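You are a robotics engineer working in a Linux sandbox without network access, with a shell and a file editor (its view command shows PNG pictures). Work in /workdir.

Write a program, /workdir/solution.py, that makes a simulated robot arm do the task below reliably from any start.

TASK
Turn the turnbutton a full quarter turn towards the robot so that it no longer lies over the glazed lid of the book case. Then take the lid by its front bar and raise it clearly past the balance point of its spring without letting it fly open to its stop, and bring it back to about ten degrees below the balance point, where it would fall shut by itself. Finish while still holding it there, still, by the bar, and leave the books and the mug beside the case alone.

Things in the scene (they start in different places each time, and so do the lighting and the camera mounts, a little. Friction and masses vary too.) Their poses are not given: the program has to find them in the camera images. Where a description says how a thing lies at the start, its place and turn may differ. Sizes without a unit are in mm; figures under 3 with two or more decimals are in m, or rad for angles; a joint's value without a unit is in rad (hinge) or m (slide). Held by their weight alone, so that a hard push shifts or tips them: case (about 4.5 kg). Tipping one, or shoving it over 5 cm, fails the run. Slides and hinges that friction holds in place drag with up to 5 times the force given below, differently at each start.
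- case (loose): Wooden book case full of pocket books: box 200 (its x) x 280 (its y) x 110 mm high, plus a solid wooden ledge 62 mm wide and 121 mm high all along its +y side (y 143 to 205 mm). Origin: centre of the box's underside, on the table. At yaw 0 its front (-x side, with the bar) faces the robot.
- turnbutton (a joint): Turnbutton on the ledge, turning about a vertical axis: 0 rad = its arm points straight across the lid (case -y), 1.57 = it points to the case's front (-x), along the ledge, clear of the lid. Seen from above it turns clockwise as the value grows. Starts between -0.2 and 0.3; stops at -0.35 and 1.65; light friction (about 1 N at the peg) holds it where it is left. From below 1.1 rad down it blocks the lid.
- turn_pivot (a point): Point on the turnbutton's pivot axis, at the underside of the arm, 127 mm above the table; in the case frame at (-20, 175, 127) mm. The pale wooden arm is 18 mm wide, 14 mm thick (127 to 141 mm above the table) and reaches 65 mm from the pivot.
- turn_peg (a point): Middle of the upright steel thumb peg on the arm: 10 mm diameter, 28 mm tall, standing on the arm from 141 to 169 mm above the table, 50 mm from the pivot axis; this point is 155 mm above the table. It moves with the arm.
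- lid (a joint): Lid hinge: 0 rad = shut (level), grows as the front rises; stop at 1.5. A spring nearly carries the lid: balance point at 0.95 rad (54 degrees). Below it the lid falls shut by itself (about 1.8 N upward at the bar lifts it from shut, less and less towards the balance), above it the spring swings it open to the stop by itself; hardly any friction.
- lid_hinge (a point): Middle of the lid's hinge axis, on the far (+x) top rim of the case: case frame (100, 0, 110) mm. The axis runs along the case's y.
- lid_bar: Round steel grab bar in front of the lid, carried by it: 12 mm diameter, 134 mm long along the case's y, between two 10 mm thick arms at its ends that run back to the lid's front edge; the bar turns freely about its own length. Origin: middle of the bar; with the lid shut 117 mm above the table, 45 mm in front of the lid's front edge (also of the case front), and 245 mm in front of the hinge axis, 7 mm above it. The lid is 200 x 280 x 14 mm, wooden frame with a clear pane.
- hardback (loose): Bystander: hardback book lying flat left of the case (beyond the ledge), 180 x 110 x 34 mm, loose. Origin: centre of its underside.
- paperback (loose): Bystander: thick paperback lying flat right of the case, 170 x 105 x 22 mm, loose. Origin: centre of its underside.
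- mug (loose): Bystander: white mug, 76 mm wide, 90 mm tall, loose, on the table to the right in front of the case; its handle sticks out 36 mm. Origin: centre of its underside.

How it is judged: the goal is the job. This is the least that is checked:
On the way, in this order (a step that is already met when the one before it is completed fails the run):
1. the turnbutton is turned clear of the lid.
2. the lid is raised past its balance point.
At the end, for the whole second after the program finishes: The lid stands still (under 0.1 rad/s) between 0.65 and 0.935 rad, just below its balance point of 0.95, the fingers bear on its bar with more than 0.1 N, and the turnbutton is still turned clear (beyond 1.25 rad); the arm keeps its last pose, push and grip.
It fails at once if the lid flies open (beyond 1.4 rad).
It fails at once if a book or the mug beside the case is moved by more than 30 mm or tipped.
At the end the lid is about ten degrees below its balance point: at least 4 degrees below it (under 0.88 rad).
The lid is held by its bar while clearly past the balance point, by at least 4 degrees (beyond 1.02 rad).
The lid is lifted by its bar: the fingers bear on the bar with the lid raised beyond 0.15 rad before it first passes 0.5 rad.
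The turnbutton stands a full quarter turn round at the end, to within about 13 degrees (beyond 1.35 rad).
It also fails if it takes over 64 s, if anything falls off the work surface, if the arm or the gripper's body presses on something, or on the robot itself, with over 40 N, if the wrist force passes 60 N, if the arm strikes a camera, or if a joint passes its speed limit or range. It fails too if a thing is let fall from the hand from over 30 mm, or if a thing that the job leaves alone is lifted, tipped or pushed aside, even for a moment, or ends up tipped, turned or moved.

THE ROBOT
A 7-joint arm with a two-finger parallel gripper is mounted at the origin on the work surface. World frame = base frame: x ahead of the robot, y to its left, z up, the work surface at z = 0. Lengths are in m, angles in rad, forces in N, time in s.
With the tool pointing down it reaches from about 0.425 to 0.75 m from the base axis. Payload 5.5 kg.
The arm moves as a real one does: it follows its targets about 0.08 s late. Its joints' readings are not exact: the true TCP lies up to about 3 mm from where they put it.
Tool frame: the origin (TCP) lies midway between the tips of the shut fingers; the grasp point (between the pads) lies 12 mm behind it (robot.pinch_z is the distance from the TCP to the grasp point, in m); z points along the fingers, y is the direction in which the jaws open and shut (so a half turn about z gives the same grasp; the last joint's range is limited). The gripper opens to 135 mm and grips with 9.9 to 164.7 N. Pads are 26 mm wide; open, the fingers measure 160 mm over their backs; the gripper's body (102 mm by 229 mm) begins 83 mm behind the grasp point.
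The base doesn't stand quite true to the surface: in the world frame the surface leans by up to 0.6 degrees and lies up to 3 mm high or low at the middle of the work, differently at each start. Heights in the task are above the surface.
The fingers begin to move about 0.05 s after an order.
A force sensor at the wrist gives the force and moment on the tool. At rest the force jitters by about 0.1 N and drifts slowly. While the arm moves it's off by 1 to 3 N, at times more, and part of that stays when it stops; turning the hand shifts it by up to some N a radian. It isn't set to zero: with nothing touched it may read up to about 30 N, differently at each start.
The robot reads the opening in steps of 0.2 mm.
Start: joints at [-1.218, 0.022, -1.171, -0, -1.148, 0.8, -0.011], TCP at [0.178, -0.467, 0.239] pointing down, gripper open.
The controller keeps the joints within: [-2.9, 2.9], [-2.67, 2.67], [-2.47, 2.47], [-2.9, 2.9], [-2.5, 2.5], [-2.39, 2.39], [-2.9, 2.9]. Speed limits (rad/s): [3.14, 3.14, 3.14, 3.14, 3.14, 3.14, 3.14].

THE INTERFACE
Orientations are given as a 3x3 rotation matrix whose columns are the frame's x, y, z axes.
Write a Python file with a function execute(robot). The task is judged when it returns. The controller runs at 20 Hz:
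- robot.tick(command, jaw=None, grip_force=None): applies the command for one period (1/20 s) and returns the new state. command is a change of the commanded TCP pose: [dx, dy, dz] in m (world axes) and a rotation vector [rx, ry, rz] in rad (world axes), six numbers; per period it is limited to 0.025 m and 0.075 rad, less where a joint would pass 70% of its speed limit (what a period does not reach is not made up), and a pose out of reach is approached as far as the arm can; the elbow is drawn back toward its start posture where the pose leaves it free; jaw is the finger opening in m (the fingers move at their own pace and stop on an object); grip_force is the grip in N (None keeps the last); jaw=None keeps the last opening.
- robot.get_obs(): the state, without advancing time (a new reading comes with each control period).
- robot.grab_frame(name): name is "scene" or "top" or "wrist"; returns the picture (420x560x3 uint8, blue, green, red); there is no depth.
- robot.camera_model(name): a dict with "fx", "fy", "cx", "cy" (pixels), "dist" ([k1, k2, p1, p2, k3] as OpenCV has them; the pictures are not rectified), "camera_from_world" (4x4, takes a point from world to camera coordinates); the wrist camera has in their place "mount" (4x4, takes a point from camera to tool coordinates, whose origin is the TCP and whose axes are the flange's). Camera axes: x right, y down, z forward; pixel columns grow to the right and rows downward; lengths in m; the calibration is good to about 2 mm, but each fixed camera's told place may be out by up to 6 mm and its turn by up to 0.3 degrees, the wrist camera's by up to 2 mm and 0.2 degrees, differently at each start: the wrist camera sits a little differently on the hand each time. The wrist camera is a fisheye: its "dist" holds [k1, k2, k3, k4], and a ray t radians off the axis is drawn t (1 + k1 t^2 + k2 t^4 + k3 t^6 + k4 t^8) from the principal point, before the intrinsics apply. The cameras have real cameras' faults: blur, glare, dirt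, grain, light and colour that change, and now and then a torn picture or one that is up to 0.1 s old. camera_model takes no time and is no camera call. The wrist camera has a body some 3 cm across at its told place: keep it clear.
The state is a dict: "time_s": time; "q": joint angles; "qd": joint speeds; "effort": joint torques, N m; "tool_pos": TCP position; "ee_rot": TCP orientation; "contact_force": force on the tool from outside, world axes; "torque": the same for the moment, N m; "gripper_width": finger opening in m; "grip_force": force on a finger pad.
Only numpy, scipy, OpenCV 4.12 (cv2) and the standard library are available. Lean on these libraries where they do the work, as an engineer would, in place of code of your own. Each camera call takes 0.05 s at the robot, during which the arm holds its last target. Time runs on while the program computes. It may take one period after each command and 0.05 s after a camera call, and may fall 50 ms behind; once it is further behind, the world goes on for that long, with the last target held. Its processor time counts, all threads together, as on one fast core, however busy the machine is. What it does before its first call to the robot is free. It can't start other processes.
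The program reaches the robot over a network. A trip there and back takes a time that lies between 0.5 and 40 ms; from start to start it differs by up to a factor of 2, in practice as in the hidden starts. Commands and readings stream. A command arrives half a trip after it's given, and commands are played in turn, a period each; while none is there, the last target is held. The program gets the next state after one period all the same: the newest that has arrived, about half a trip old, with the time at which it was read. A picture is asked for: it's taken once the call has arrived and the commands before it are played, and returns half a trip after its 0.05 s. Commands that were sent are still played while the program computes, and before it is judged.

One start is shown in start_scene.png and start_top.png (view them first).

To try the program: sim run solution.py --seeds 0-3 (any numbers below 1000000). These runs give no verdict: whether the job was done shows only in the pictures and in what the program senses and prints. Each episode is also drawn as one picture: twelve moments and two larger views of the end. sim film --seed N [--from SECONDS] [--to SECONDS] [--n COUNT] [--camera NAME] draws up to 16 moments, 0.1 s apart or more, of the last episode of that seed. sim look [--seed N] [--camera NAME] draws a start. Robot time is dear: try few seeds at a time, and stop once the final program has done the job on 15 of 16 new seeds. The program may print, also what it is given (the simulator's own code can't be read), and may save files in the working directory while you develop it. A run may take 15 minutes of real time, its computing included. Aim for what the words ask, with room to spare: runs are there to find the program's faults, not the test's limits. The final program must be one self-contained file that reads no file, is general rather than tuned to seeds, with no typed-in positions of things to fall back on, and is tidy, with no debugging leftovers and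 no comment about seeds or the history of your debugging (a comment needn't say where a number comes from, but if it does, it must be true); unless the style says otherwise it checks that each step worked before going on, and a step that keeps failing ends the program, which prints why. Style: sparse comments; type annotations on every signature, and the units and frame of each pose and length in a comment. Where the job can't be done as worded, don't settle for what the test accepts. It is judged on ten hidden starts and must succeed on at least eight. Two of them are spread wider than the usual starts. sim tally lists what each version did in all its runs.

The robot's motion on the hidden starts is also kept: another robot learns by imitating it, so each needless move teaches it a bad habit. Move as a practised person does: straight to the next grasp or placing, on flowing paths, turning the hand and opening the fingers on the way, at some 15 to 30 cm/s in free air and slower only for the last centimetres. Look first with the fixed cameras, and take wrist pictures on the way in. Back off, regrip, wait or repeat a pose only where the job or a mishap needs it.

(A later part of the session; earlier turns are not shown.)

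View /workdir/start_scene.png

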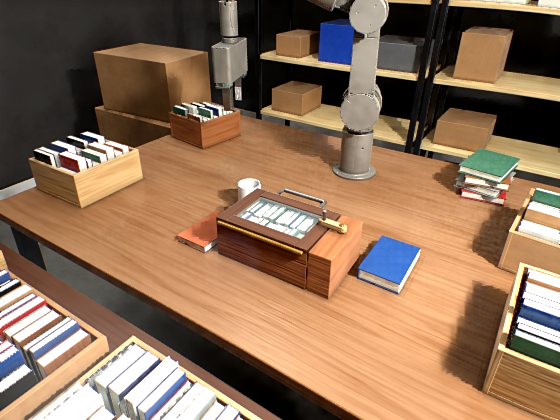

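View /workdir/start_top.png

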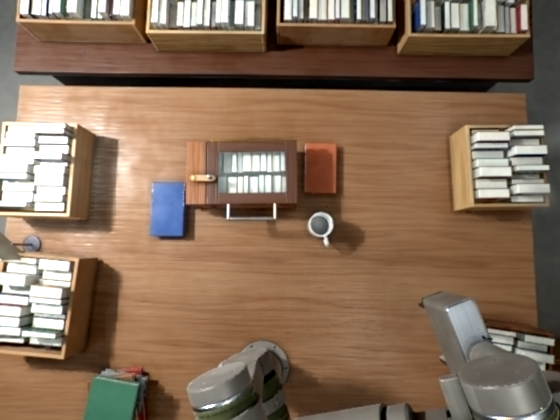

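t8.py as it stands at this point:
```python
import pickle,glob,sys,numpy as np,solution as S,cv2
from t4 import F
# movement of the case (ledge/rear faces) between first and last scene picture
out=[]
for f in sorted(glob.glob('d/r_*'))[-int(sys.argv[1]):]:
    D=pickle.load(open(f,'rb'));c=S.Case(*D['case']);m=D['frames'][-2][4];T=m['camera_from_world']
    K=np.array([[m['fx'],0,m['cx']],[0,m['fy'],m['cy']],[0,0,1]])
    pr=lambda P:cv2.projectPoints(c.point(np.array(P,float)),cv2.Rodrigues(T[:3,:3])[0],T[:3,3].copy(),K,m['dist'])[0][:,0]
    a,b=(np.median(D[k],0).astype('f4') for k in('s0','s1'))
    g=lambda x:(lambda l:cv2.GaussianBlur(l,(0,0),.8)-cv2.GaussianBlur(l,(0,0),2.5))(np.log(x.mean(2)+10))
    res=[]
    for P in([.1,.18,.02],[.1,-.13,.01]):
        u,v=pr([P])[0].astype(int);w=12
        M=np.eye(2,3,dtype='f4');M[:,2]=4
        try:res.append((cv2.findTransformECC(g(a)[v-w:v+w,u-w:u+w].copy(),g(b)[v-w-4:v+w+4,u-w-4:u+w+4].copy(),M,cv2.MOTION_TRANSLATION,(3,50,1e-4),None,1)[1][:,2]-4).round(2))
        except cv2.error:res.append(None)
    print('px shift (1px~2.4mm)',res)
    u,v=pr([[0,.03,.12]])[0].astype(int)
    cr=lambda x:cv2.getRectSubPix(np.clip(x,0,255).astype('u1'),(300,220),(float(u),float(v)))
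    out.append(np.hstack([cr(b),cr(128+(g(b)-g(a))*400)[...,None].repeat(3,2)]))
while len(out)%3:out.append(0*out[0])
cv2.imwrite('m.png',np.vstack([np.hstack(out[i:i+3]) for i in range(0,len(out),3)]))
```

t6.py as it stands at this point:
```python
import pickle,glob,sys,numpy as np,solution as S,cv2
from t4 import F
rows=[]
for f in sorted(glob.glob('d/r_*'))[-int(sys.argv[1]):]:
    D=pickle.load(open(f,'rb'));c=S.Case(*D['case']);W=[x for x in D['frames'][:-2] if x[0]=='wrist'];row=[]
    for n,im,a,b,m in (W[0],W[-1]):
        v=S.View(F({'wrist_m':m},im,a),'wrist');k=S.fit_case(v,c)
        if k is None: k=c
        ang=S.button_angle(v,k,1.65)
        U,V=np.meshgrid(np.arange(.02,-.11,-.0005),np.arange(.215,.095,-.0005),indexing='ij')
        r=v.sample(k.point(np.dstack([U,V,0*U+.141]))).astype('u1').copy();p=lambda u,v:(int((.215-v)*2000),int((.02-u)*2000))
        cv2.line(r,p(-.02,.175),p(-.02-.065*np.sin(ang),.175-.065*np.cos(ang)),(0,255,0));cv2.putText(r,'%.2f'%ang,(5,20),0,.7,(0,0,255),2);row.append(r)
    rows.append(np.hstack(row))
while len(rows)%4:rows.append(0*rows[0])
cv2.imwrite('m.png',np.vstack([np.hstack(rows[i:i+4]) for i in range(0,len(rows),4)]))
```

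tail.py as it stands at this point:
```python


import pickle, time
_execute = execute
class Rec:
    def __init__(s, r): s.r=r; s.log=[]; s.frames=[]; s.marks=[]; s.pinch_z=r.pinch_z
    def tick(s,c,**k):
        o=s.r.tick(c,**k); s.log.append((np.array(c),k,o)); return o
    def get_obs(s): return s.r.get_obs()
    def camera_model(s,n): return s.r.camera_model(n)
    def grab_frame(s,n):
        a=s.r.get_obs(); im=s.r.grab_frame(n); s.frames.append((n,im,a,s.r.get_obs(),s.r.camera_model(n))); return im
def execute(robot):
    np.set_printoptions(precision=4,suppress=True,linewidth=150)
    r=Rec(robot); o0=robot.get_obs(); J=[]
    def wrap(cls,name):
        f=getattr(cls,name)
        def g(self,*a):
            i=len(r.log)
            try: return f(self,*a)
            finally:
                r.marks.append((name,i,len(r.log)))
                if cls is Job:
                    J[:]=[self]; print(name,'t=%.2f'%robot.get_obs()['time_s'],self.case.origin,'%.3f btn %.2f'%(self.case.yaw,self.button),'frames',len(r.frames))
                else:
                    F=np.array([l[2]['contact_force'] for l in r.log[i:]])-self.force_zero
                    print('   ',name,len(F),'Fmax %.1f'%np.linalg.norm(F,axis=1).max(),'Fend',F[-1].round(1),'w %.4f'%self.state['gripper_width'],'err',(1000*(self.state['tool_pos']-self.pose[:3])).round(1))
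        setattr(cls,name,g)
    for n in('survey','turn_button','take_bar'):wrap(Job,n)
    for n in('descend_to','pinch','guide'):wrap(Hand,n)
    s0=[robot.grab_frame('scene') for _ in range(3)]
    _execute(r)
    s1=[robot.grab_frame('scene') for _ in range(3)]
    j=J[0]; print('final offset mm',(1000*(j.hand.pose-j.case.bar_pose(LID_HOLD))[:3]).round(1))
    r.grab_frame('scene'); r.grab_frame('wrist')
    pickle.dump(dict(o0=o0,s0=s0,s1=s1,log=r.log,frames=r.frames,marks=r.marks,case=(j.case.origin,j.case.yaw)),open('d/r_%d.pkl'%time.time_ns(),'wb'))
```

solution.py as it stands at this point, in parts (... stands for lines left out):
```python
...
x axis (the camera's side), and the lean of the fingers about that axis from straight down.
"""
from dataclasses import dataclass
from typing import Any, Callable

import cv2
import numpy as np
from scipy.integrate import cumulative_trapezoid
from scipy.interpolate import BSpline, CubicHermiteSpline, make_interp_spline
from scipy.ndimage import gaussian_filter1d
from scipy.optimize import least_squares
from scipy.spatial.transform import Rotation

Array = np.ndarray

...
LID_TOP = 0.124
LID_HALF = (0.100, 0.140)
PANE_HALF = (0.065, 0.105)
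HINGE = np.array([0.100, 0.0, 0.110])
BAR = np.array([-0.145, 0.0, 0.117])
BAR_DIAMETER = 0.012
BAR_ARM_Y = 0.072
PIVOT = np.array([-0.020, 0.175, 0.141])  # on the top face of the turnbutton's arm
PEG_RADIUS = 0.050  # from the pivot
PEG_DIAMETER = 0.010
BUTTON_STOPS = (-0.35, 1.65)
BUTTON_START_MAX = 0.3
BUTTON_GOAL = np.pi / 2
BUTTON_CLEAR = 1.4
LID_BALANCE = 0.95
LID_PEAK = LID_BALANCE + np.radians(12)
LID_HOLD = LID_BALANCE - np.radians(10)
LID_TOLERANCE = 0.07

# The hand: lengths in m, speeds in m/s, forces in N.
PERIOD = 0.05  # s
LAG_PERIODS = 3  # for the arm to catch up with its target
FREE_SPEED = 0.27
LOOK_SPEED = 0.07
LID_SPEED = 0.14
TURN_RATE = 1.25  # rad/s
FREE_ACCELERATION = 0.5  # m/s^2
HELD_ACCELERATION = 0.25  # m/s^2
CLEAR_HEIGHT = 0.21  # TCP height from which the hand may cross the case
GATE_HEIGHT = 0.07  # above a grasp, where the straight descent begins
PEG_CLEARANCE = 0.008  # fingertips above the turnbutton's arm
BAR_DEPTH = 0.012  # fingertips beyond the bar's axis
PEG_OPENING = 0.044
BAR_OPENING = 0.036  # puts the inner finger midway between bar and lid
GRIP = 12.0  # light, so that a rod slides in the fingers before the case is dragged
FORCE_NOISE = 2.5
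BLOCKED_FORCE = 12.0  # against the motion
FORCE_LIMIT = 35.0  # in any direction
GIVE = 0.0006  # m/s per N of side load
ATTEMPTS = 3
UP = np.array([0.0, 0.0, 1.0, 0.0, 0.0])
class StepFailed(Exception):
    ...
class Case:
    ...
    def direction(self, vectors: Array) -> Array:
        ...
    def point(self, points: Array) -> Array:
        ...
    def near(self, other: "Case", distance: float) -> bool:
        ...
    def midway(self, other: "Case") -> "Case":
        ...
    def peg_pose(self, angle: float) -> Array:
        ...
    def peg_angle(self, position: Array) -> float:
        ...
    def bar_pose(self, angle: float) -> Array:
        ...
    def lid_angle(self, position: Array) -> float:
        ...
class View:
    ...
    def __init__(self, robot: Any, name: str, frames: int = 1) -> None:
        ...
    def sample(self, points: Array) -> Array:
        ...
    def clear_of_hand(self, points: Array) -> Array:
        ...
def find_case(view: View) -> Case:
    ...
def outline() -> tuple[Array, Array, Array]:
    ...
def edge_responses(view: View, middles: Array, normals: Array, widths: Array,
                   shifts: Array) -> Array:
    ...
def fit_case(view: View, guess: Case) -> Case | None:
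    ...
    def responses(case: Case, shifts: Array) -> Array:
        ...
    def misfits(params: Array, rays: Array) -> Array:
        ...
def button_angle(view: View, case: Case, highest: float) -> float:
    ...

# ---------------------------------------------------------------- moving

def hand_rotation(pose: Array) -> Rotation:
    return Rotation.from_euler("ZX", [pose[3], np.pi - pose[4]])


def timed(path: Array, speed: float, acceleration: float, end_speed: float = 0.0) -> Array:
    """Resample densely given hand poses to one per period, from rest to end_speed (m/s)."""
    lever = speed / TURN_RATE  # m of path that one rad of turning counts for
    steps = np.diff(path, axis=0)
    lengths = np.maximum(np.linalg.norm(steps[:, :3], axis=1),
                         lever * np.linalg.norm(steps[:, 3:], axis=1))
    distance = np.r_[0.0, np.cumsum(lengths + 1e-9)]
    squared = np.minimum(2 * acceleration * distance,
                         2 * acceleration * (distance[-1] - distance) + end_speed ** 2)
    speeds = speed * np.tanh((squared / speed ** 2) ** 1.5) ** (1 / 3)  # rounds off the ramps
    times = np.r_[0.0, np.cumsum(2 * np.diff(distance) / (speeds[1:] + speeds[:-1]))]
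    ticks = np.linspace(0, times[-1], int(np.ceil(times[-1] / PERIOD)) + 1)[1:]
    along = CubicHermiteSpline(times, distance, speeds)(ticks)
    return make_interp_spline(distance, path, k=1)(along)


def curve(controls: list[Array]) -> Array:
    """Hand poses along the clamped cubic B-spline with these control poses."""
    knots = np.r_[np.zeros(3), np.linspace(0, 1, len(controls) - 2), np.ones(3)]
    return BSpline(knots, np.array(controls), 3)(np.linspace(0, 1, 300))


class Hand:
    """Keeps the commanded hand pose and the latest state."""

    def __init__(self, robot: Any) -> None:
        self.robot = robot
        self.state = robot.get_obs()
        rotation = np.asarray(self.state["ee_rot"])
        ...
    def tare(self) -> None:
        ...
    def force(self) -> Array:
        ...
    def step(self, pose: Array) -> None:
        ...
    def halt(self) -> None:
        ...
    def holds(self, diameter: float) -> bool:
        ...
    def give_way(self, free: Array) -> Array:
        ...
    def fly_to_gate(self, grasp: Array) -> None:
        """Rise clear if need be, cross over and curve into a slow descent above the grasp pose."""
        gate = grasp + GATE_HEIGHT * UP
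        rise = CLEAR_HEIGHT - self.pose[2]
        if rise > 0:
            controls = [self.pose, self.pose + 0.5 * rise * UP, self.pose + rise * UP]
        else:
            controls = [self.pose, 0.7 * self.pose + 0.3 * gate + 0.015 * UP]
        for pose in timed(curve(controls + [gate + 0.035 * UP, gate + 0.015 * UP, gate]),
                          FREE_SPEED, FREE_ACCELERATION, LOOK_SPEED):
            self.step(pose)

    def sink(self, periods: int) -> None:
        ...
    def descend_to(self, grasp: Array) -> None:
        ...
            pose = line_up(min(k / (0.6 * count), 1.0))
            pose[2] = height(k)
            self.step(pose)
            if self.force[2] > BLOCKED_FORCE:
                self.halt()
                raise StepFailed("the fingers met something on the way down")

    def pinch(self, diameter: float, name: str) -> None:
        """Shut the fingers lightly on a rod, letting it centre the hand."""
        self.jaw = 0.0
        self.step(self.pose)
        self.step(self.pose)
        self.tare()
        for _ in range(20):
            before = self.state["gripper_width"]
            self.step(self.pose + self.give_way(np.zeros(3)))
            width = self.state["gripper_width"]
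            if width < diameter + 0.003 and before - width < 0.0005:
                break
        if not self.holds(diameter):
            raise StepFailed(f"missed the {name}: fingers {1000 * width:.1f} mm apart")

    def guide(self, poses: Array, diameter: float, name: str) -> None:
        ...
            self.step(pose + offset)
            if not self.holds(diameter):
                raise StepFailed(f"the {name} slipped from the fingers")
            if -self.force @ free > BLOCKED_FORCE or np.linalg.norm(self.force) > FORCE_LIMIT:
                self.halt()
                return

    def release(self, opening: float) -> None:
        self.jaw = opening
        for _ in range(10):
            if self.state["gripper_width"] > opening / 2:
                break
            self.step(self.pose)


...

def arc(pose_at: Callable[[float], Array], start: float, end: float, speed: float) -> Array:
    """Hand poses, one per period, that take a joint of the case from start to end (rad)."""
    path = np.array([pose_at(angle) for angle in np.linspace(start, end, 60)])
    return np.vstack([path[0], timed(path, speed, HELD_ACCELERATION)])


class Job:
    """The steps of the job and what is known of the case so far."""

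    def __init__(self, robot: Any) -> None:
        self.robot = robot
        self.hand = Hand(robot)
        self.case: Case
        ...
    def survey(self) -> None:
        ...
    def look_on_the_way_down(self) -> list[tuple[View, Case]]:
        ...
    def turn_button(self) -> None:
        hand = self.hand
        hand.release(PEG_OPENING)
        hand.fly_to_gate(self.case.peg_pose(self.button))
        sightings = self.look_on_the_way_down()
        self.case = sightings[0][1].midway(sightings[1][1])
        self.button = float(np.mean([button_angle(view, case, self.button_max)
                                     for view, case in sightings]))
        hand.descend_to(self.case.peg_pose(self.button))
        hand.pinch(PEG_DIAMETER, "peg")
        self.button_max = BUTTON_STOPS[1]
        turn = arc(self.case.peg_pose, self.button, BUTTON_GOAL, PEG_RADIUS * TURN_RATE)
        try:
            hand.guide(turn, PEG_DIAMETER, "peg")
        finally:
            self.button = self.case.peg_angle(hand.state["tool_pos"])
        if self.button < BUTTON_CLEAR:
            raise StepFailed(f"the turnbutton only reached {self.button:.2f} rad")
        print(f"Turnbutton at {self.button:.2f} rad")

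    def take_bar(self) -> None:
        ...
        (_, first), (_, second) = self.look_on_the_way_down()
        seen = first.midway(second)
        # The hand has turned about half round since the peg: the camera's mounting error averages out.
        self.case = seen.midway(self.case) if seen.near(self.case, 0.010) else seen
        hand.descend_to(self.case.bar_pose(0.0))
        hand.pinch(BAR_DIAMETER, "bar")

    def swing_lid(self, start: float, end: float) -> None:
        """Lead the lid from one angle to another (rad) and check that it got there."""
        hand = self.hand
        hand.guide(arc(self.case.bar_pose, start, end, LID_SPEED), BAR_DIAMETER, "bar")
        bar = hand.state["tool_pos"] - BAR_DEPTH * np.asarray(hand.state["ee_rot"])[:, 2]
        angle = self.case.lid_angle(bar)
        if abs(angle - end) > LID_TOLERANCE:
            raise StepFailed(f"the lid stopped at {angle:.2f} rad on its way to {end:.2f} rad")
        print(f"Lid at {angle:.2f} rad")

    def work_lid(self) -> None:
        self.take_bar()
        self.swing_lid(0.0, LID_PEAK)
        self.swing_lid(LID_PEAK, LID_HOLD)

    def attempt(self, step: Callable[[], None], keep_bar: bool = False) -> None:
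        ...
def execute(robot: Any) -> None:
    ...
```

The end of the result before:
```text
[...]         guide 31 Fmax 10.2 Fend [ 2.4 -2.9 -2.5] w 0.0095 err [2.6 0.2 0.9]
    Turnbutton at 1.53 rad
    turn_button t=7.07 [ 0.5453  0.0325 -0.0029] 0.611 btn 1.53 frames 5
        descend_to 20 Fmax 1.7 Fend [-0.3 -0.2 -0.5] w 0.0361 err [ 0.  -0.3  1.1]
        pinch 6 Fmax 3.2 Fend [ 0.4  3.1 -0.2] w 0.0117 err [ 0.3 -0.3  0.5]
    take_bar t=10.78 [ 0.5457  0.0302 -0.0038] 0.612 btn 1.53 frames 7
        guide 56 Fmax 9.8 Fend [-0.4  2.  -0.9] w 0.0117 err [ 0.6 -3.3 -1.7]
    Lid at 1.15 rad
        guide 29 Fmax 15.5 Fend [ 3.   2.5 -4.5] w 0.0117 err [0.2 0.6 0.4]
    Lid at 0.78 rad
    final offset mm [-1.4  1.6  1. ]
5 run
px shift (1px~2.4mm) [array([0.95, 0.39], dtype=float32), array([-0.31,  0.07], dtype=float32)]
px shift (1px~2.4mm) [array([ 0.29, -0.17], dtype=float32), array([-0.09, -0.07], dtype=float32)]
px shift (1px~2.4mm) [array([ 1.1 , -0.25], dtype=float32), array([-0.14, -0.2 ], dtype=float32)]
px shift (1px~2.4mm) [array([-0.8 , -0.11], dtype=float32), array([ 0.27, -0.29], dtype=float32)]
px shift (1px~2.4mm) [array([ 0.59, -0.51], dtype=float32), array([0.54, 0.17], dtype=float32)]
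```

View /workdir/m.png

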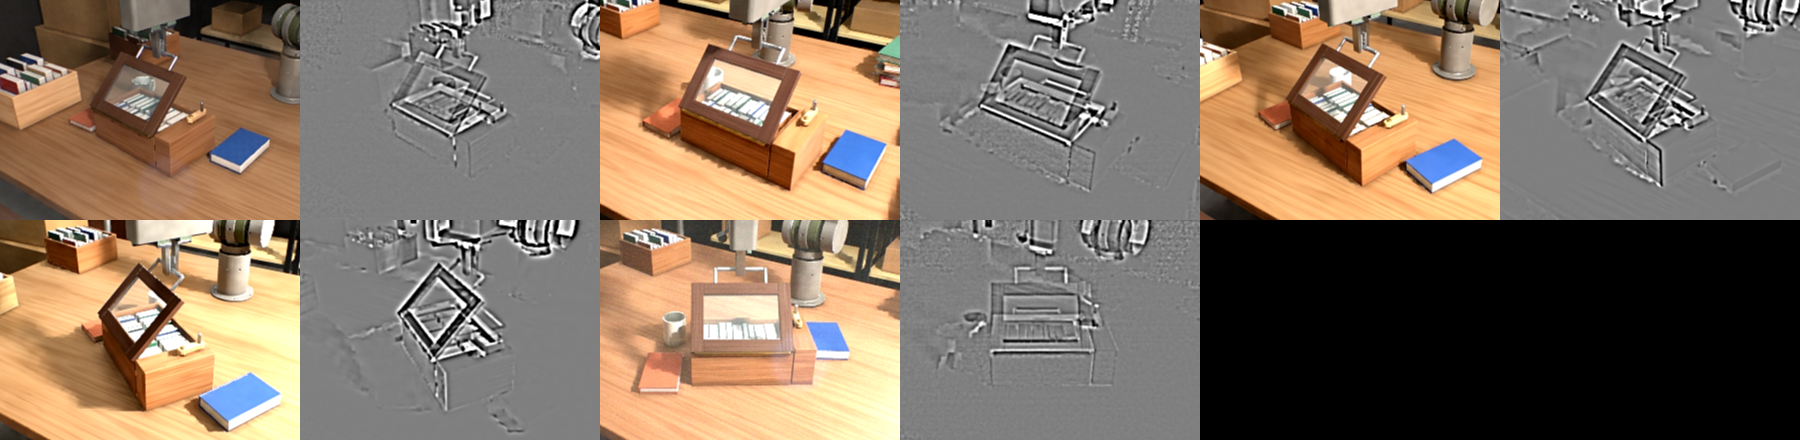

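```bash
cd /workdir; cat > t9.py <<'E'
import pickle,glob,sys,numpy as np,solution as S
np.set_printoptions(precision=3,suppress=True,linewidth=190)
fs=sorted(glob.glob('d/r_*'))
for a in sys.argv[1:]:
    k,g=map(int,a.split(':'))
    D=pickle.load(open(fs[k],'rb'));c=S.Case(*D['case']);L=D['log']
    cmd=np.cumsum([l[0][:3] for l in L],0)+D['o0']['tool_pos'];Rz=c.direction(np.eye(3)).T
    n,i,j=[m for m in D['marks'] if m[0]=='guide'][g];z=L[[m for m in D['marks'] if m[0]=='pinch'][min(g,1)][1]+1][2]['contact_force']
    print(a)
    for k in range(i,j):
        o=L[k][2];print(((o['tool_pos']-c.origin)@Rz*1000).round(1),((cmd[k]-c.origin)@Rz*1000).round(1),((o['contact_force']-z)@Rz).round(1),o['qd'].round(2))
E
python3 t9.py -2:0 -3:0 -4:2
```

```text
-2:0
[-14.6 125.3 148. ] [-15.2 125.5 147.5] [-0.5 -1.   0.6] [ 0. -0.  0.  0. -0.  0. -0.]
[-14.6 125.3 148. ] [-16.1 125.4 147.5] [-0.  -0.6  1.4] [ 0.   -0.   -0.01  0.    0.   -0.    0.06]
[-14.7 125.1 147.6] [-17.6 125.3 147.5] [ 0.4 -4.1 12. ] [-0.   -0.   -0.03 -0.   -0.   -0.02  0.42]
[-14.8 125.  146.7] [-19.6 125.1 147.8] [ 0.6 -4.2 22.4] [-0.   -0.01 -0.05 -0.    0.   -0.04  0.59]
[-15.1 124.8 146.3] [-22.1 125.  148.4] [-3.3 -1.  25.9] [ 0.   -0.07 -0.08  0.    0.   -0.04  0.81]
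[-15.9 124.8 146.5] [-25.  125.1 149.1] [-2.8  0.5 19.9] [ 0.03 -0.09 -0.1   0.   -0.04 -0.05  1.02]
[-18.2 124.6 146.6] [-27.9 125.5 149.6] [-2.8  1.3 17.1] [ 0.05 -0.1  -0.11  0.   -0.06 -0.06  1.16]
[-21.1 124.5 146.7] [-30.9 126.  150. ] [-2.2  0.9 14.1] [ 0.07 -0.1  -0.11 -0.   -0.06 -0.05  1.24]
[-24.1 124.7 146.9] [-33.9 126.8 150.4] [-1.7 -0.2 11.1] [ 0.07 -0.1  -0.11 -0.   -0.06 -0.05  1.28]
[-27.2 125.  146.9] [-36.8 127.6 150.6] [-1.4 -2.  10.6] [ 0.08 -0.09 -0.1  -0.   -0.05 -0.04  1.29]
[-30.3 125.5 147. ] [-39.7 128.7 150.9] [-2.1 -1.7  8.3] [ 0.08 -0.09 -0.09 -0.   -0.05 -0.04  1.3 ]
[-33.4 126.2 147. ] [-42.5 129.9 151.1] [-1.8 -1.5  6.9] [ 0.09 -0.08 -0.08 -0.   -0.05 -0.04  1.31]
[-36.4 127.1 147.1] [-45.2 131.2 151.2] [-0.7 -2.6  7.8] [ 0.09 -0.07 -0.07 -0.   -0.04 -0.03  1.31]
[-39.3 128.1 147.1] [-47.8 132.8 151.4] [-1.  -2.7  7.7] [ 0.09 -0.06 -0.06 -0.   -0.03 -0.02  1.31]
[-42.2 129.4 147.1] [-50.4 134.5 151.5] [-1.5 -3.5  7.1] [ 0.09 -0.05 -0.05 -0.   -0.03 -0.02  1.32]
[-44.9 130.8 147.1] [-52.8 136.3 151.7] [-1.7 -3.9  6.5] [ 0.1  -0.04 -0.04  0.   -0.02 -0.01  1.32]
[-47.6 132.4 147.2] [-55.1 138.3 151.8] [-2.5 -4.3  4.8] [ 0.1  -0.03 -0.03 -0.   -0.02 -0.01  1.32]
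[-50.1 134.1 147.2] [-57.4 140.4 151.9] [-2.7 -5.5  5.5] [ 0.1  -0.02 -0.02 -0.   -0.01 -0.    1.32]
[-52.6 136.  147.2] [-59.5 142.6 152. ] [-2.7 -4.6  4.9] [ 0.1  -0.01 -0.    0.   -0.01 -0.    1.32]
[-54.9 138.  147.2] [-61.4 144.9 152.1] [-4.2 -5.9  5.3] [ 0.1  -0.    0.    0.   -0.   -0.    1.32]
[-57.1 140.1 147.2] [-63.2 147.3 152.2] [-4.7 -5.4  5.9] [ 0.1  -0.    0.    0.    0.   -0.    1.32]
[-59.1 142.4 147.2] [-64.9 149.9 152.3] [-1.4 -2.5  4. ] [ 0.1   0.    0.    0.    0.   -0.    1.32]
[-61.1 144.7 147.3] [-66.4 152.6 152.4] [5.4 1.5 1. ] [ 0.1  -0.   -0.   -0.    0.   -0.02  1.32]
[-62.8 147.1 147.3] [-67.5 155.4 152.4] [ 6.4  4.  -2.1] [ 0.1   0.    0.02  0.   -0.   -0.01  1.31]
[-64.5 149.4 147.6] [-68.4 158.3 152.4] [ 3.4  1.4 -6.5] [ 0.09  0.04  0.05 -0.   -0.    0.    1.31]
[-65.9 152.1 147.5] [-69.2 161.2 152.2] [-3.6 -3.2 -0.6] [0.09 0.07 0.07 0.   0.   0.   1.31]
[-66.8 155.2 147.4] [-70.  164.1 152.2] [-4.2 -2.9  0.8] [ 0.09  0.08  0.09 -0.    0.03  0.01  1.3 ]
[-67.5 158.3 147.5] [-70.6 166.9 152.2] [-4.7 -2.7  0.4] [ 0.08  0.09  0.1  -0.    0.05  0.05  1.27]
[-68.1 161.2 147.4] [-70.9 169.4 152.2] [-5.1 -2.6  0. ] [0.08 0.09 0.1  0.   0.05 0.06 1.2 ]
[-68.6 163.8 147.5] [-71.2 171.4 152.2] [-4.4 -2.4 -0.2] [0.07 0.09 0.1  0.   0.05 0.05 1.07]
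[-68.9 166.2 147.5] [-71.3 172.9 152.2] [-5.1 -1.8  0.3] [ 0.05  0.08  0.09 -0.    0.04  0.05  0.87]
[-69.1 168.1 147.5] [-71.4 173.8 152.2] [-4.9 -2.2  0.2] [ 0.04  0.06  0.07 -0.    0.03  0.03  0.65]
[-69.2 169.3 147.5] [-71.5 174.1 152.2] [-5.  -1.7  0.8] [0.02 0.04 0.04 0.   0.02 0.02 0.4 ]
[-69.3 170.  147.5] [-71.6 174.1 152.3] [-4.8 -1.8  0.8] [ 0.01  0.02  0.02 -0.    0.01  0.01  0.18]
[-69.3 170.3 147.5] [-71.6 174.1 152.3] [-4.4 -2.   0.4] [ 0.    0.    0.   -0.    0.   -0.    0.06]
[-69.3 170.5 147.6] [-71.7 174.1 152.3] [-3.3 -2.4 -1.7] [ 0.01  0.    0.01 -0.   -0.   -0.    0.03]
-3:0
[-25.8 128.6 149.7] [-26.5 128.9 149.1] [ 0.5 -1.9  0.6] [ 0.    0.   -0.    0.    0.    0.    0.02]
[-25.9 128.6 149.7] [-27.4 129.  149.1] [ 1.4 -1.7  1.5] [ 0.   -0.   -0.01 -0.    0.   -0.    0.16]
[-26.  128.5 149.1] [-28.8 129.3 149.1] [ 0.6 -5.5 13.2] [-0.   -0.   -0.03 -0.   -0.   -0.02  0.36]
[-26.3 128.5 148.2] [-30.9 129.6 149.4] [ 1.4 -7.9 22.2] [ 0.01 -0.02 -0.06 -0.   -0.   -0.03  0.59]
[-27.1 128.9 147.6] [-33.4 130.  150. ] [ 0.  -9.9 20.6] [ 0.02 -0.07 -0.09  0.   -0.   -0.04  0.82]
[-28.8 129.3 147.7] [-36.2 130.7 150.5] [ 0.  -9.5 18.9] [ 0.04 -0.11 -0.11  0.   -0.05 -0.05  1.01]
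[-31.3 130.  147.8] [-39.  131.5 151. ] [ 0.2 -6.8 15.3] [ 0.05 -0.12 -0.13  0.   -0.07 -0.07  1.15]
[-34.1 130.8 147.9] [-41.9 132.7 151.4] [ 1.2 -5.3 11.4] [ 0.06 -0.13 -0.13 -0.   -0.07 -0.07  1.23]
[-37. 132. 148.] [-44.6 134.  151.7] [ 1.7 -4.4  9.3] [ 0.07 -0.12 -0.13  0.   -0.06 -0.07  1.27]
[-39.7 133.3 148.1] [-47.2 135.6 151.9] [ 2.2 -2.5  7.4] [ 0.08 -0.11 -0.12 -0.   -0.06 -0.06  1.29]
[-42.5 134.8 148.1] [-49.7 137.3 152.1] [ 2.7 -2.8  5.7] [ 0.08 -0.11 -0.11  0.   -0.05 -0.06  1.3 ]
[-45.  136.5 148.2] [-52.1 139.2 152.1] [ 2.8 -2.7  3.9] [ 0.08 -0.1  -0.1   0.   -0.05 -0.05  1.3 ]
[-47.5 138.3 148.1] [-54.4 141.3 152.2] [ 2.9 -3.4  3.4] [ 0.09 -0.09 -0.09 -0.   -0.04 -0.05  1.31]
[-49.9 140.4 148.1] [-56.5 143.4 152.2] [ 2.7 -3.   4.1] [ 0.09 -0.08 -0.08 -0.   -0.04 -0.04  1.31]
[-52.  142.5 148.1] [-58.5 145.8 152.3] [ 3.9 -2.7  3.7] [ 0.09 -0.07 -0.07  0.   -0.03 -0.04  1.32]
[-54.1 144.7 148.1] [-60.4 148.2 152.3] [ 3.2 -2.1  2.6] [ 0.1  -0.05 -0.06 -0.   -0.03 -0.03  1.32]
[-56.1 147.1 148.1] [-62.1 150.7 152.3] [ 3.8 -2.9  1.5] [ 0.1  -0.04 -0.05  0.   -0.02 -0.03  1.32]
[-57.8 149.6 148.1] [-63.6 153.4 152.3] [ 3.9 -2.6  1.2] [ 0.1  -0.03 -0.04 -0.   -0.02 -0.02  1.32]
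[-59.4 152.2 148.1] [-65.  156.1 152.3] [ 4.3 -3.5  0.8] [ 0.1  -0.02 -0.02 -0.   -0.01 -0.02  1.32]
[-60.9 154.9 148.1] [-66.2 158.9 152.3] [ 3.2 -2.7  1.1] [ 0.1  -0.01 -0.01 -0.   -0.01 -0.01  1.32]
[-62.1 157.7 148.1] [-67.2 161.8 152.3] [ 3.9 -2.9  0.5] [ 0.1   0.   -0.    0.    0.   -0.    1.33]
[-63.2 160.5 148.1] [-68.  164.7 152.3] [ 4.7 -2.  -0.9] [ 0.1   0.   -0.   -0.    0.   -0.01  1.32]
[-64.2 163.4 148.1] [-68.7 167.6 152.3] [ 7.7 -1.4 -1.1] [ 0.1   0.    0.    0.    0.   -0.    1.32]
[-65.4 166.1 148.1] [-69.  170.5 152.3] [ 6.7 -1.6 -1. ] [ 0.1   0.    0.   -0.    0.    0.    1.29]
[-66.6 168.6 148.1] [-69.2 173.  152.3] [ 7.1 -1.6 -1.3] [ 0.09  0.   -0.    0.   -0.    0.    1.22]
[-67.7 171.  148.1] [-69.2 175.1 152.2] [ 6.5 -2.  -3.5] [ 0.08  0.01  0.01  0.   -0.    0.    1.09]
[-68.2 173.2 148.2] [-69.1 176.6 152.2] [ 7.1 -1.8 -2.6] [ 0.06  0.03  0.03  0.   -0.    0.    0.89]
[-68.4 174.9 148.1] [-68.9 177.5 152.1] [ 7.1 -2.3 -2.8] [ 0.05  0.03  0.04  0.   -0.   -0.    0.66]
[-68.3 176.1 148.1] [-68.8 177.8 152.1] [ 5.1 -2.5 -0.9] [0.03 0.02 0.03 0.   0.01 0.   0.41]
[-68.3 176.9 148. ] [-68.7 177.8 152.1] [ 2.7 -3.2  0.9] [ 0.01  0.02  0.02 -0.   -0.    0.    0.18]
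[-68.1 177.2 148.2] [-68.7 177.8 152.1] [ 0.7 -2.7 -2.1] [ 0.01  0.01  0.02 -0.    0.    0.02  0.05]
[-68.1 177.3 148.5] [-68.7 177.8 152.1] [ 4.7 -3.3 -9.4] [-0.    0.01  0.02 -0.    0.    0.01  0.02]
-4:2
[  7.3  -1.8 327.9] [  7.4  -1.2 326.4] [-0.6 -3.1  3.6] [-0.    0.    0.   -0.    0.01  0.   -0.  ]
[  7.4  -1.8 328. ] [  6.6  -1.2 326.2] [-0.7 -4.6  4.3] [-0.  0. -0.  0.  0.  0.  0.]
[  7.4  -1.8 328. ] [  5.2  -1.3 325.7] [-0.9 -4.7  4.2] [-0. -0.  0. -0.  0. -0. -0.]
[  6.8  -1.8 327.5] [  3.3  -1.4 325. ] [-6.8 -0.3 17.9] [ 0.   -0.04 -0.08  0.    0.01 -0.   -0.  ]
[  5.5  -2.1 326.9] [  0.7  -1.4 324.4] [-3.1 12.2 12.3] [ 0.   -0.1  -0.14  0.01  0.   -0.01  0.  ]
[  4.1  -2.4 326.3] [ -2.4  -1.1 323.4] [-3.6 16.5 13.8] [ 0.01 -0.14 -0.18 -0.   -0.06 -0.12  0.  ]
[  1.9  -2.5 325.4] [ -6.   -0.7 322.1] [-3.1 14.5 10.4] [ 0.03 -0.18 -0.23  0.   -0.11 -0.16  0.  ]
[ -1.2  -2.5 324. ] [-10.   -0.3 320.5] [-2.1 12.3  7.8] [ 0.04 -0.21 -0.28 -0.   -0.13 -0.19  0.06]
[ -5.   -2.4 322.3] [-14.4   0.  318.5] [-0.9 10.   5.3] [ 0.04 -0.24 -0.32 -0.   -0.15 -0.22  0.05]
[ -9.2  -2.3 320.2] [-19.2   0.2 316. ] [-0.8  7.7  4.2] [ 0.05 -0.27 -0.36 -0.   -0.17 -0.24  0.06]
[-13.8  -2.2 317.9] [-24.3   0.4 313.3] [-0.5  6.3  2.1] [ 0.05 -0.3  -0.4  -0.   -0.18 -0.27  0.06]
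[-18.7  -2.2 315.2] [-29.5   0.5 310.2] [-0.2  5.4  2. ] [ 0.05 -0.32 -0.43  0.   -0.19 -0.29  0.06]
[-23.8  -2.2 312.3] [-34.9   0.6 306.8] [0.3 4.4 1.3] [ 0.06 -0.33 -0.45 -0.   -0.19 -0.31  0.06]
[-29.1  -2.1 309.1] [-40.2   0.7 303.3] [-0.3  4.   0.3] [ 0.06 -0.34 -0.47 -0.   -0.19 -0.32  0.06]
[-34.4  -2.1 305.7] [-45.2   0.7 299.8] [0.3 3.3 0.4] [ 0.06 -0.33 -0.47 -0.   -0.19 -0.32  0.06]
[-39.6  -2.  302.2] [-49.9   0.7 296.4] [ 0.2  2.7 -0.2] [ 0.06 -0.32 -0.45  0.   -0.18 -0.31  0.06]
[-44.4  -2.  298.8] [-54.1   0.8 293.1] [ 0.3  3.2 -0.9] [ 0.05 -0.29 -0.42  0.   -0.16 -0.29  0.06]
[-48.8  -2.  295.5] [-57.9   0.8 290. ] [ 0.8  2.6 -0.8] [ 0.05 -0.27 -0.39 -0.   -0.14 -0.27  0.05]
[-52.9  -2.  292.3] [-61.2   0.8 287.3] [ 0.8  3.  -1.2] [ 0.05 -0.24 -0.36  0.   -0.13 -0.24  0.05]
[-56.4  -1.9 289.3] [-64.    0.8 284.8] [ 0.8  3.  -1.5] [ 0.04 -0.21 -0.32  0.   -0.11 -0.21  0.04]
[-59.6  -1.9 286.7] [-66.4   0.8 282.6] [ 1.   1.7 -1.2] [ 0.04 -0.19 -0.29 -0.   -0.1  -0.2   0.05]
[-62.5  -1.8 284.2] [-68.3   0.8 280.8] [ 3.3 -1.9 -3.8] [ 0.04 -0.18 -0.26 -0.   -0.1  -0.2   0.05]
[-64.9  -1.7 282. ] [-69.8   0.8 279.4] [ 4.4 -5.5 -6.2] [ 0.03 -0.15 -0.22 -0.   -0.08 -0.17  0.04]
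[-66.8  -1.6 280.2] [-70.7   0.7 278.3] [ 4.3 -5.7 -6.4] [ 0.02 -0.11 -0.16  0.   -0.06 -0.12  0.02]
[-68.2  -1.6 279. ] [-71.2   0.6 277.5] [ 4.6 -5.9 -6.1] [ 0.01 -0.07 -0.11  0.   -0.03 -0.08  0.01]
[-69.1  -1.6 278.1] [-71.3   0.4 277.2] [ 4.2 -5.  -5.4] [ 0.01 -0.05 -0.07  0.   -0.02 -0.05  0.  ]
[-69.6  -1.6 277.6] [-71.2   0.3 277.1] [ 3.4 -3.3 -4.3] [ 0.   -0.02 -0.03  0.   -0.01 -0.02 -0.  ]
[-69.8  -1.6 277.4] [-71.2   0.3 277. ] [ 3.  -2.7 -3.5] [ 0.   -0.01 -0.01  0.   -0.01 -0.01  0.  ]
[-69.9  -1.6 277.3] [-71.1   0.2 277. ] [ 3.4 -4.5 -3.9] [ 0.   -0.01 -0.01 -0.   -0.01 -0.02 -0.  ]
```

```bash
cd /workdir; python3 - <<'E'
s=open('solution.py').read()
def rep(a,b):
    global s
    assert s.count(a)==1,a
    s=s.replace(a,b)
rep("FREE_ACCELERATION = 0.5  # m/s^2\nHELD_ACCELERATION = 0.25  # m/s^2\n","ACCELERATION = 0.5  # m/s^2\n")
rep("LID_SPEED = 0.14\nTURN_RATE = 1.25  # rad/s\n","TURN_RATE = 1.25  # rad/s, of the hand in free air\nBUTTON_RATE = 1.45  # rad/s at most\nRAISE_RATE = 0.75  # rad/s at most, of the lid\nLOWER_RATE = 0.4  # rad/s at most, of the lid\n")
rep("LAG_PERIODS = 3  # for the arm to catch up with its target\n","")
rep("GRIP = 12.0","GRIP = 10.0")
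rep("PEG_OPENING = 0.044\n","PEG_OPENING = 0.044\nPEG_CAGE = 0.012  # a little slack, so the peg is only pushed along its path\n")
a=s.index('def timed(');b=s.index('def curve(')
s=s[:a]+'''def timed(path: Array) -> Array:
    """Resample densely given hand poses to one per period, from rest down to the looking speed."""
    lever = FREE_SPEED / TURN_RATE  # m of path that one rad of turning counts for
    steps = np.diff(path, axis=0)
    lengths = np.maximum(np.linalg.norm(steps[:, :3], axis=1),
                         lever * np.linalg.norm(steps[:, 3:], axis=1))
    distance = np.r_[0.0, np.cumsum(lengths + 1e-9)]
    ramps = np.sqrt(np.minimum(2 * ACCELERATION * distance,
                               2 * ACCELERATION * (distance[-1] - distance) + LOOK_SPEED ** 2))
    speeds = FREE_SPEED * np.cbrt(np.tanh((ramps / FREE_SPEED) ** 3))  # a rounded cap on the ramps
    times = np.r_[0.0, np.cumsum(2 * np.diff(distance) / (speeds[1:] + speeds[:-1]))]
    ticks = np.linspace(0, times[-1], int(np.ceil(times[-1] / PERIOD)) + 1)[1:]
    along = CubicHermiteSpline(times, distance, speeds)(ticks)
    return make_interp_spline(distance, path, k=1)(along)


'''+s[b:]
rep('''gate]),
                          FREE_SPEED, FREE_ACCELERATION, LOOK_SPEED):''','gate])):')
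a=s.index('def arc(');b=s.index('class Job:')
s=s[:a]+s[b:]
rep('''class Hand:''','''def arc(pose_at: Callable[[float], Array], start: float, end: float, rate: float) -> Array:
    """Hand poses, one per period, that take a joint from start to end (rad) with least jerk."""
    t = np.linspace(0, 1, int(np.ceil(1.875 * abs(end - start) / rate / PERIOD)) + 2)
    angles = start + (end - start) * t ** 3 * (10 - 15 * t + 6 * t ** 2)
    return np.array([pose_at(angle) for angle in angles])


class Hand:''')
a=s.index('    def pinch(');b=s.index('    def release(')
s=s[:a]+'''    def close(self, opening: float) -> None:
        """Close the fingers to an opening (m) or onto a rod, letting the rod centre the hand."""
        self.jaw = opening
        for period in range(20):
            before = self.state["gripper_width"]
            self.step(self.pose + self.give_way(np.zeros(3)))
            width = self.state["gripper_width"]
            if period == 0:
                self.tare()
            if width < opening + 0.002 or (period >= 2 and before - width < 0.0005):
                break

    def pinch(self, diameter: float, name: str) -> None:
        self.close(0.0)
        if not self.holds(diameter):
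            width = 1000 * self.state["gripper_width"]
            raise StepFailed(f"no {name} between the fingers: they are {width:.1f} mm apart")

    def guide(self, poses: Array) -> None:
        """Follow the poses, giving way sideways; end early if blocked or if the fingers fall shut."""
        offset = self.pose - poses[0]
        for previous, pose in zip(poses, poses[1:]):
            free = (pose - previous)[:3] / np.linalg.norm((pose - previous)[:3])
            offset += self.give_way(free)
            self.step(pose + offset)
            if -self.force @ free > BLOCKED_FORCE or np.linalg.norm(self.force) > FORCE_LIMIT:
                return self.halt()
            if self.state["gripper_width"] < PEG_DIAMETER / 2:
                return

'''+s[b:]
a=s.index('        hand.pinch(PEG_DIAMETER');b=s.index('        if self.button < BUTTON_CLEAR')
s=s[:a]+'''        hand.close(PEG_CAGE)
        self.button_max = BUTTON_STOPS[1]
        hand.guide(arc(self.case.peg_pose, self.button, BUTTON_GOAL, BUTTON_RATE))
        hand.pinch(PEG_DIAMETER, "peg")
        self.button = self.case.peg_angle(hand.state["tool_pos"])
'''+s[b:]
rep("def swing_lid(self, start: float, end: float)","def swing_lid(self, start: float, end: float, rate: float)")
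rep('''end, LID_SPEED), BAR_DIAMETER, "bar")
''','''end, rate))
        if not hand.holds(BAR_DIAMETER):
            raise StepFailed("the bar slipped from the fingers")
''')
rep("(0.0, LID_PEAK)","(0.0, LID_PEAK, RAISE_RATE)")
rep("(LID_PEAK, LID_HOLD)","(LID_PEAK, LID_HOLD, LOWER_RATE)")
rep("from scipy.integrate import cumulative_trapezoid\n","")
open('solution.py','w').write(s)
E
sed -i "s/('descend_to','pinch','guide')/('descend_to','close','guide')/" tail.py
cat solution.py tail.py > dev.py; sim run dev.py --seeds 19,25,28 | grep -v drawn; python3 t8.py 3; python3 t6.py 3
```

View /workdir/m.png

```text
seed 19: ran (18.11 s, 0.23 s of it while the program computed)
  peaks (forces smoothed over 0.04 s; joint_speed as a share of its limit): {'wrist_N': 18.22, 'joint_speed': 0.48}
  printed:
    survey t=0.58 [0.56  0.135 0.   ] -0.052 btn -0.01 frames 3
        descend_to 19 Fmax 2.6 Fend [ 0.2 -0.6 -1.7] w 0.0439 err [-0.2 -0.3  0.1]
        close 6 Fmax 0.3 Fend [ 0.  -0.1  0.1] w 0.0135 err [ 0.1 -0.1  0.5]
        guide 42 Fmax 4.5 Fend [-0.7 -1.9  0.9] w 0.0120 err [ 0.5 -0.3  1.4]
        close 3 Fmax 1.8 Fend [-0.4 -0.1  1.8] w 0.0097 err [ 0.3 -0.2  1.1]
    Turnbutton at 1.57 rad
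    turn_button t=8.00 [0.5578 0.1357 0.0015] -0.073 btn 1.57 frames 5
        descend_to 20 Fmax 1.6 Fend [ 0.4  0.3 -1.1] w 0.0361 err [ 0.5 -0.2  2.3]
        close 6 Fmax 3.8 Fend [-0.1 -2.9 -0. ] w 0.0117 err [ 1.2 -0.   1.6]
    take_bar t=11.72 [0.557  0.1342 0.0002] -0.079 btn 1.57 frames 7
        guide 59 Fmax 6.5 Fend [-1.8 -2.   5.1] w 0.0117 err [-1.5 -0.8  0.7]
    Lid at 1.16 rad
        guide 37 Fmax 21.1 Fend [ 1.8 -3.6 -3. ] w 0.0117 err [ 0.9 -1.9  0.4]
    Lid at 0.79 rad
    final offset mm [-0.5  0.9  2.7]
seed 25: ran (17.25 s, 0.24 s of it while the program computed)
  peaks (forces smoothed over 0.04 s; joint_speed as a share of its limit): {'wrist_N': 17.65, 'joint_speed': 0.47}
  printed:
    survey t=0.62 [ 0.575 -0.245  0.   ] -0.105 btn 0.07 frames 3
        descend_to 21 Fmax 1.6 Fend [-0.5  0.2 -1.2] w 0.0439 err [ 0.1 -0.2  1.2]
        close 6 Fmax 4.3 Fend [-4.2 -0.5  0.7] w 0.0137 err [ 0.  -0.3  0.6]
        guide 40 Fmax 6.8 Fend [ 0.4 -3.2 -2.4] w 0.0120 err [ 1.1 -0.8 -2.6]
        close 3 Fmax 10.8 Fend [  4.1  -0.8 -10. ] w 0.0097 err [ 0.9 -0.6 -1. ]
    Turnbutton at 1.55 rad
    turn_button t=7.09 [ 0.5852 -0.2465 -0.0017] -0.105 btn 1.55 frames 5
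        descend_to 20 Fmax 1.8 Fend [-0.2 -0.2 -1.4] w 0.0361 err [ 0.4 -0.5  2.5]
        close 6 Fmax 4.0 Fend [-2.7 -0.6  1.8] w 0.0117 err [ 0.1 -0.4  0.7]
    take_bar t=10.82 [ 0.5836 -0.2487 -0.0023] -0.102 btn 1.55 frames 7
        guide 59 Fmax 8.0 Fend [ 0.6 -4.8  0.2] w 0.0117 err [ 0.1 -2.9  0.1]
    Lid at 1.16 rad
        guide 37 Fmax 20.0 Fend [ 4.5  4.9 -4.5] w 0.0117 err [0.7 0.8 0.2]
    Lid at 0.78 rad
    final offset mm [ 0.6  0.1 -0.2]
seed 28: ran (17.96 s, 0.23 s of it while the program computed)
  peaks (forces smoothed over 0.04 s; joint_speed as a share of its limit): {'wrist_N': 21.21, 'joint_speed': 0.48}
  printed:
    survey t=0.57 [ 0.56  -0.015  0.   ] -0.576 btn 0.07 frames 3
        descend_to 21 Fmax 1.5 Fend [-0.  -0.3 -0.6] w 0.0439 err [0.  0.  1.2]
        close 6 Fmax 0.4 Fend [0.1 0.  0.2] w 0.0135 err [ 0.2 -0.3  0.6]
        guide 45 Fmax 23.9 Fend [-0.3 -0.9 -0.3] w 0.0120 err [ 0.4 -2.6 -1.7]
        close 3 Fmax 6.4 Fend [ 2.4 -1.7 -5.6] w 0.0097 err [ 0.6 -1.3 -0.6]
    Turnbutton at 1.55 rad
    turn_button t=7.84 [ 0.5625 -0.017  -0.0024] -0.563 btn 1.55 frames 5
        descend_to 20 Fmax 1.2 Fend [-0.  -0.  -0.8] w 0.0361 err [ 0.7 -0.3  2.8]
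        close 6 Fmax 4.3 Fend [ 0.3 -2.4  3.5] w 0.0117 err [ 1.2 -0.3  1.5]
    take_bar t=11.56 [ 0.5622 -0.0171 -0.003 ] -0.562 btn 1.55 frames 7
        guide 59 Fmax 7.0 Fend [-2.7 -2.   5.3] w 0.0117 err [-1.1 -0.5  0.7]
    Lid at 1.16 rad
        guide 37 Fmax 16.9 Fend [ 0.2 -5.6 -3.9] w 0.0117 err [ 0.  -0.9  0.5]
    Lid at 0.78 rad
    final offset mm [-0.2  0.5  2. ]
3 run
px shift (1px~2.4mm) [array([1.15, 0.77], dtype=float32), array([-0.14,  0.13], dtype=float32)]
px shift (1px~2.4mm) [array([-0.17, -0.09], dtype=float32), array([-0.08, -0.08], dtype=float32)]
px shift (1px~2.4mm) [array([-0.08, -0.03], dtype=float32), array([ 0.05, -0.18], dtype=float32)]
```

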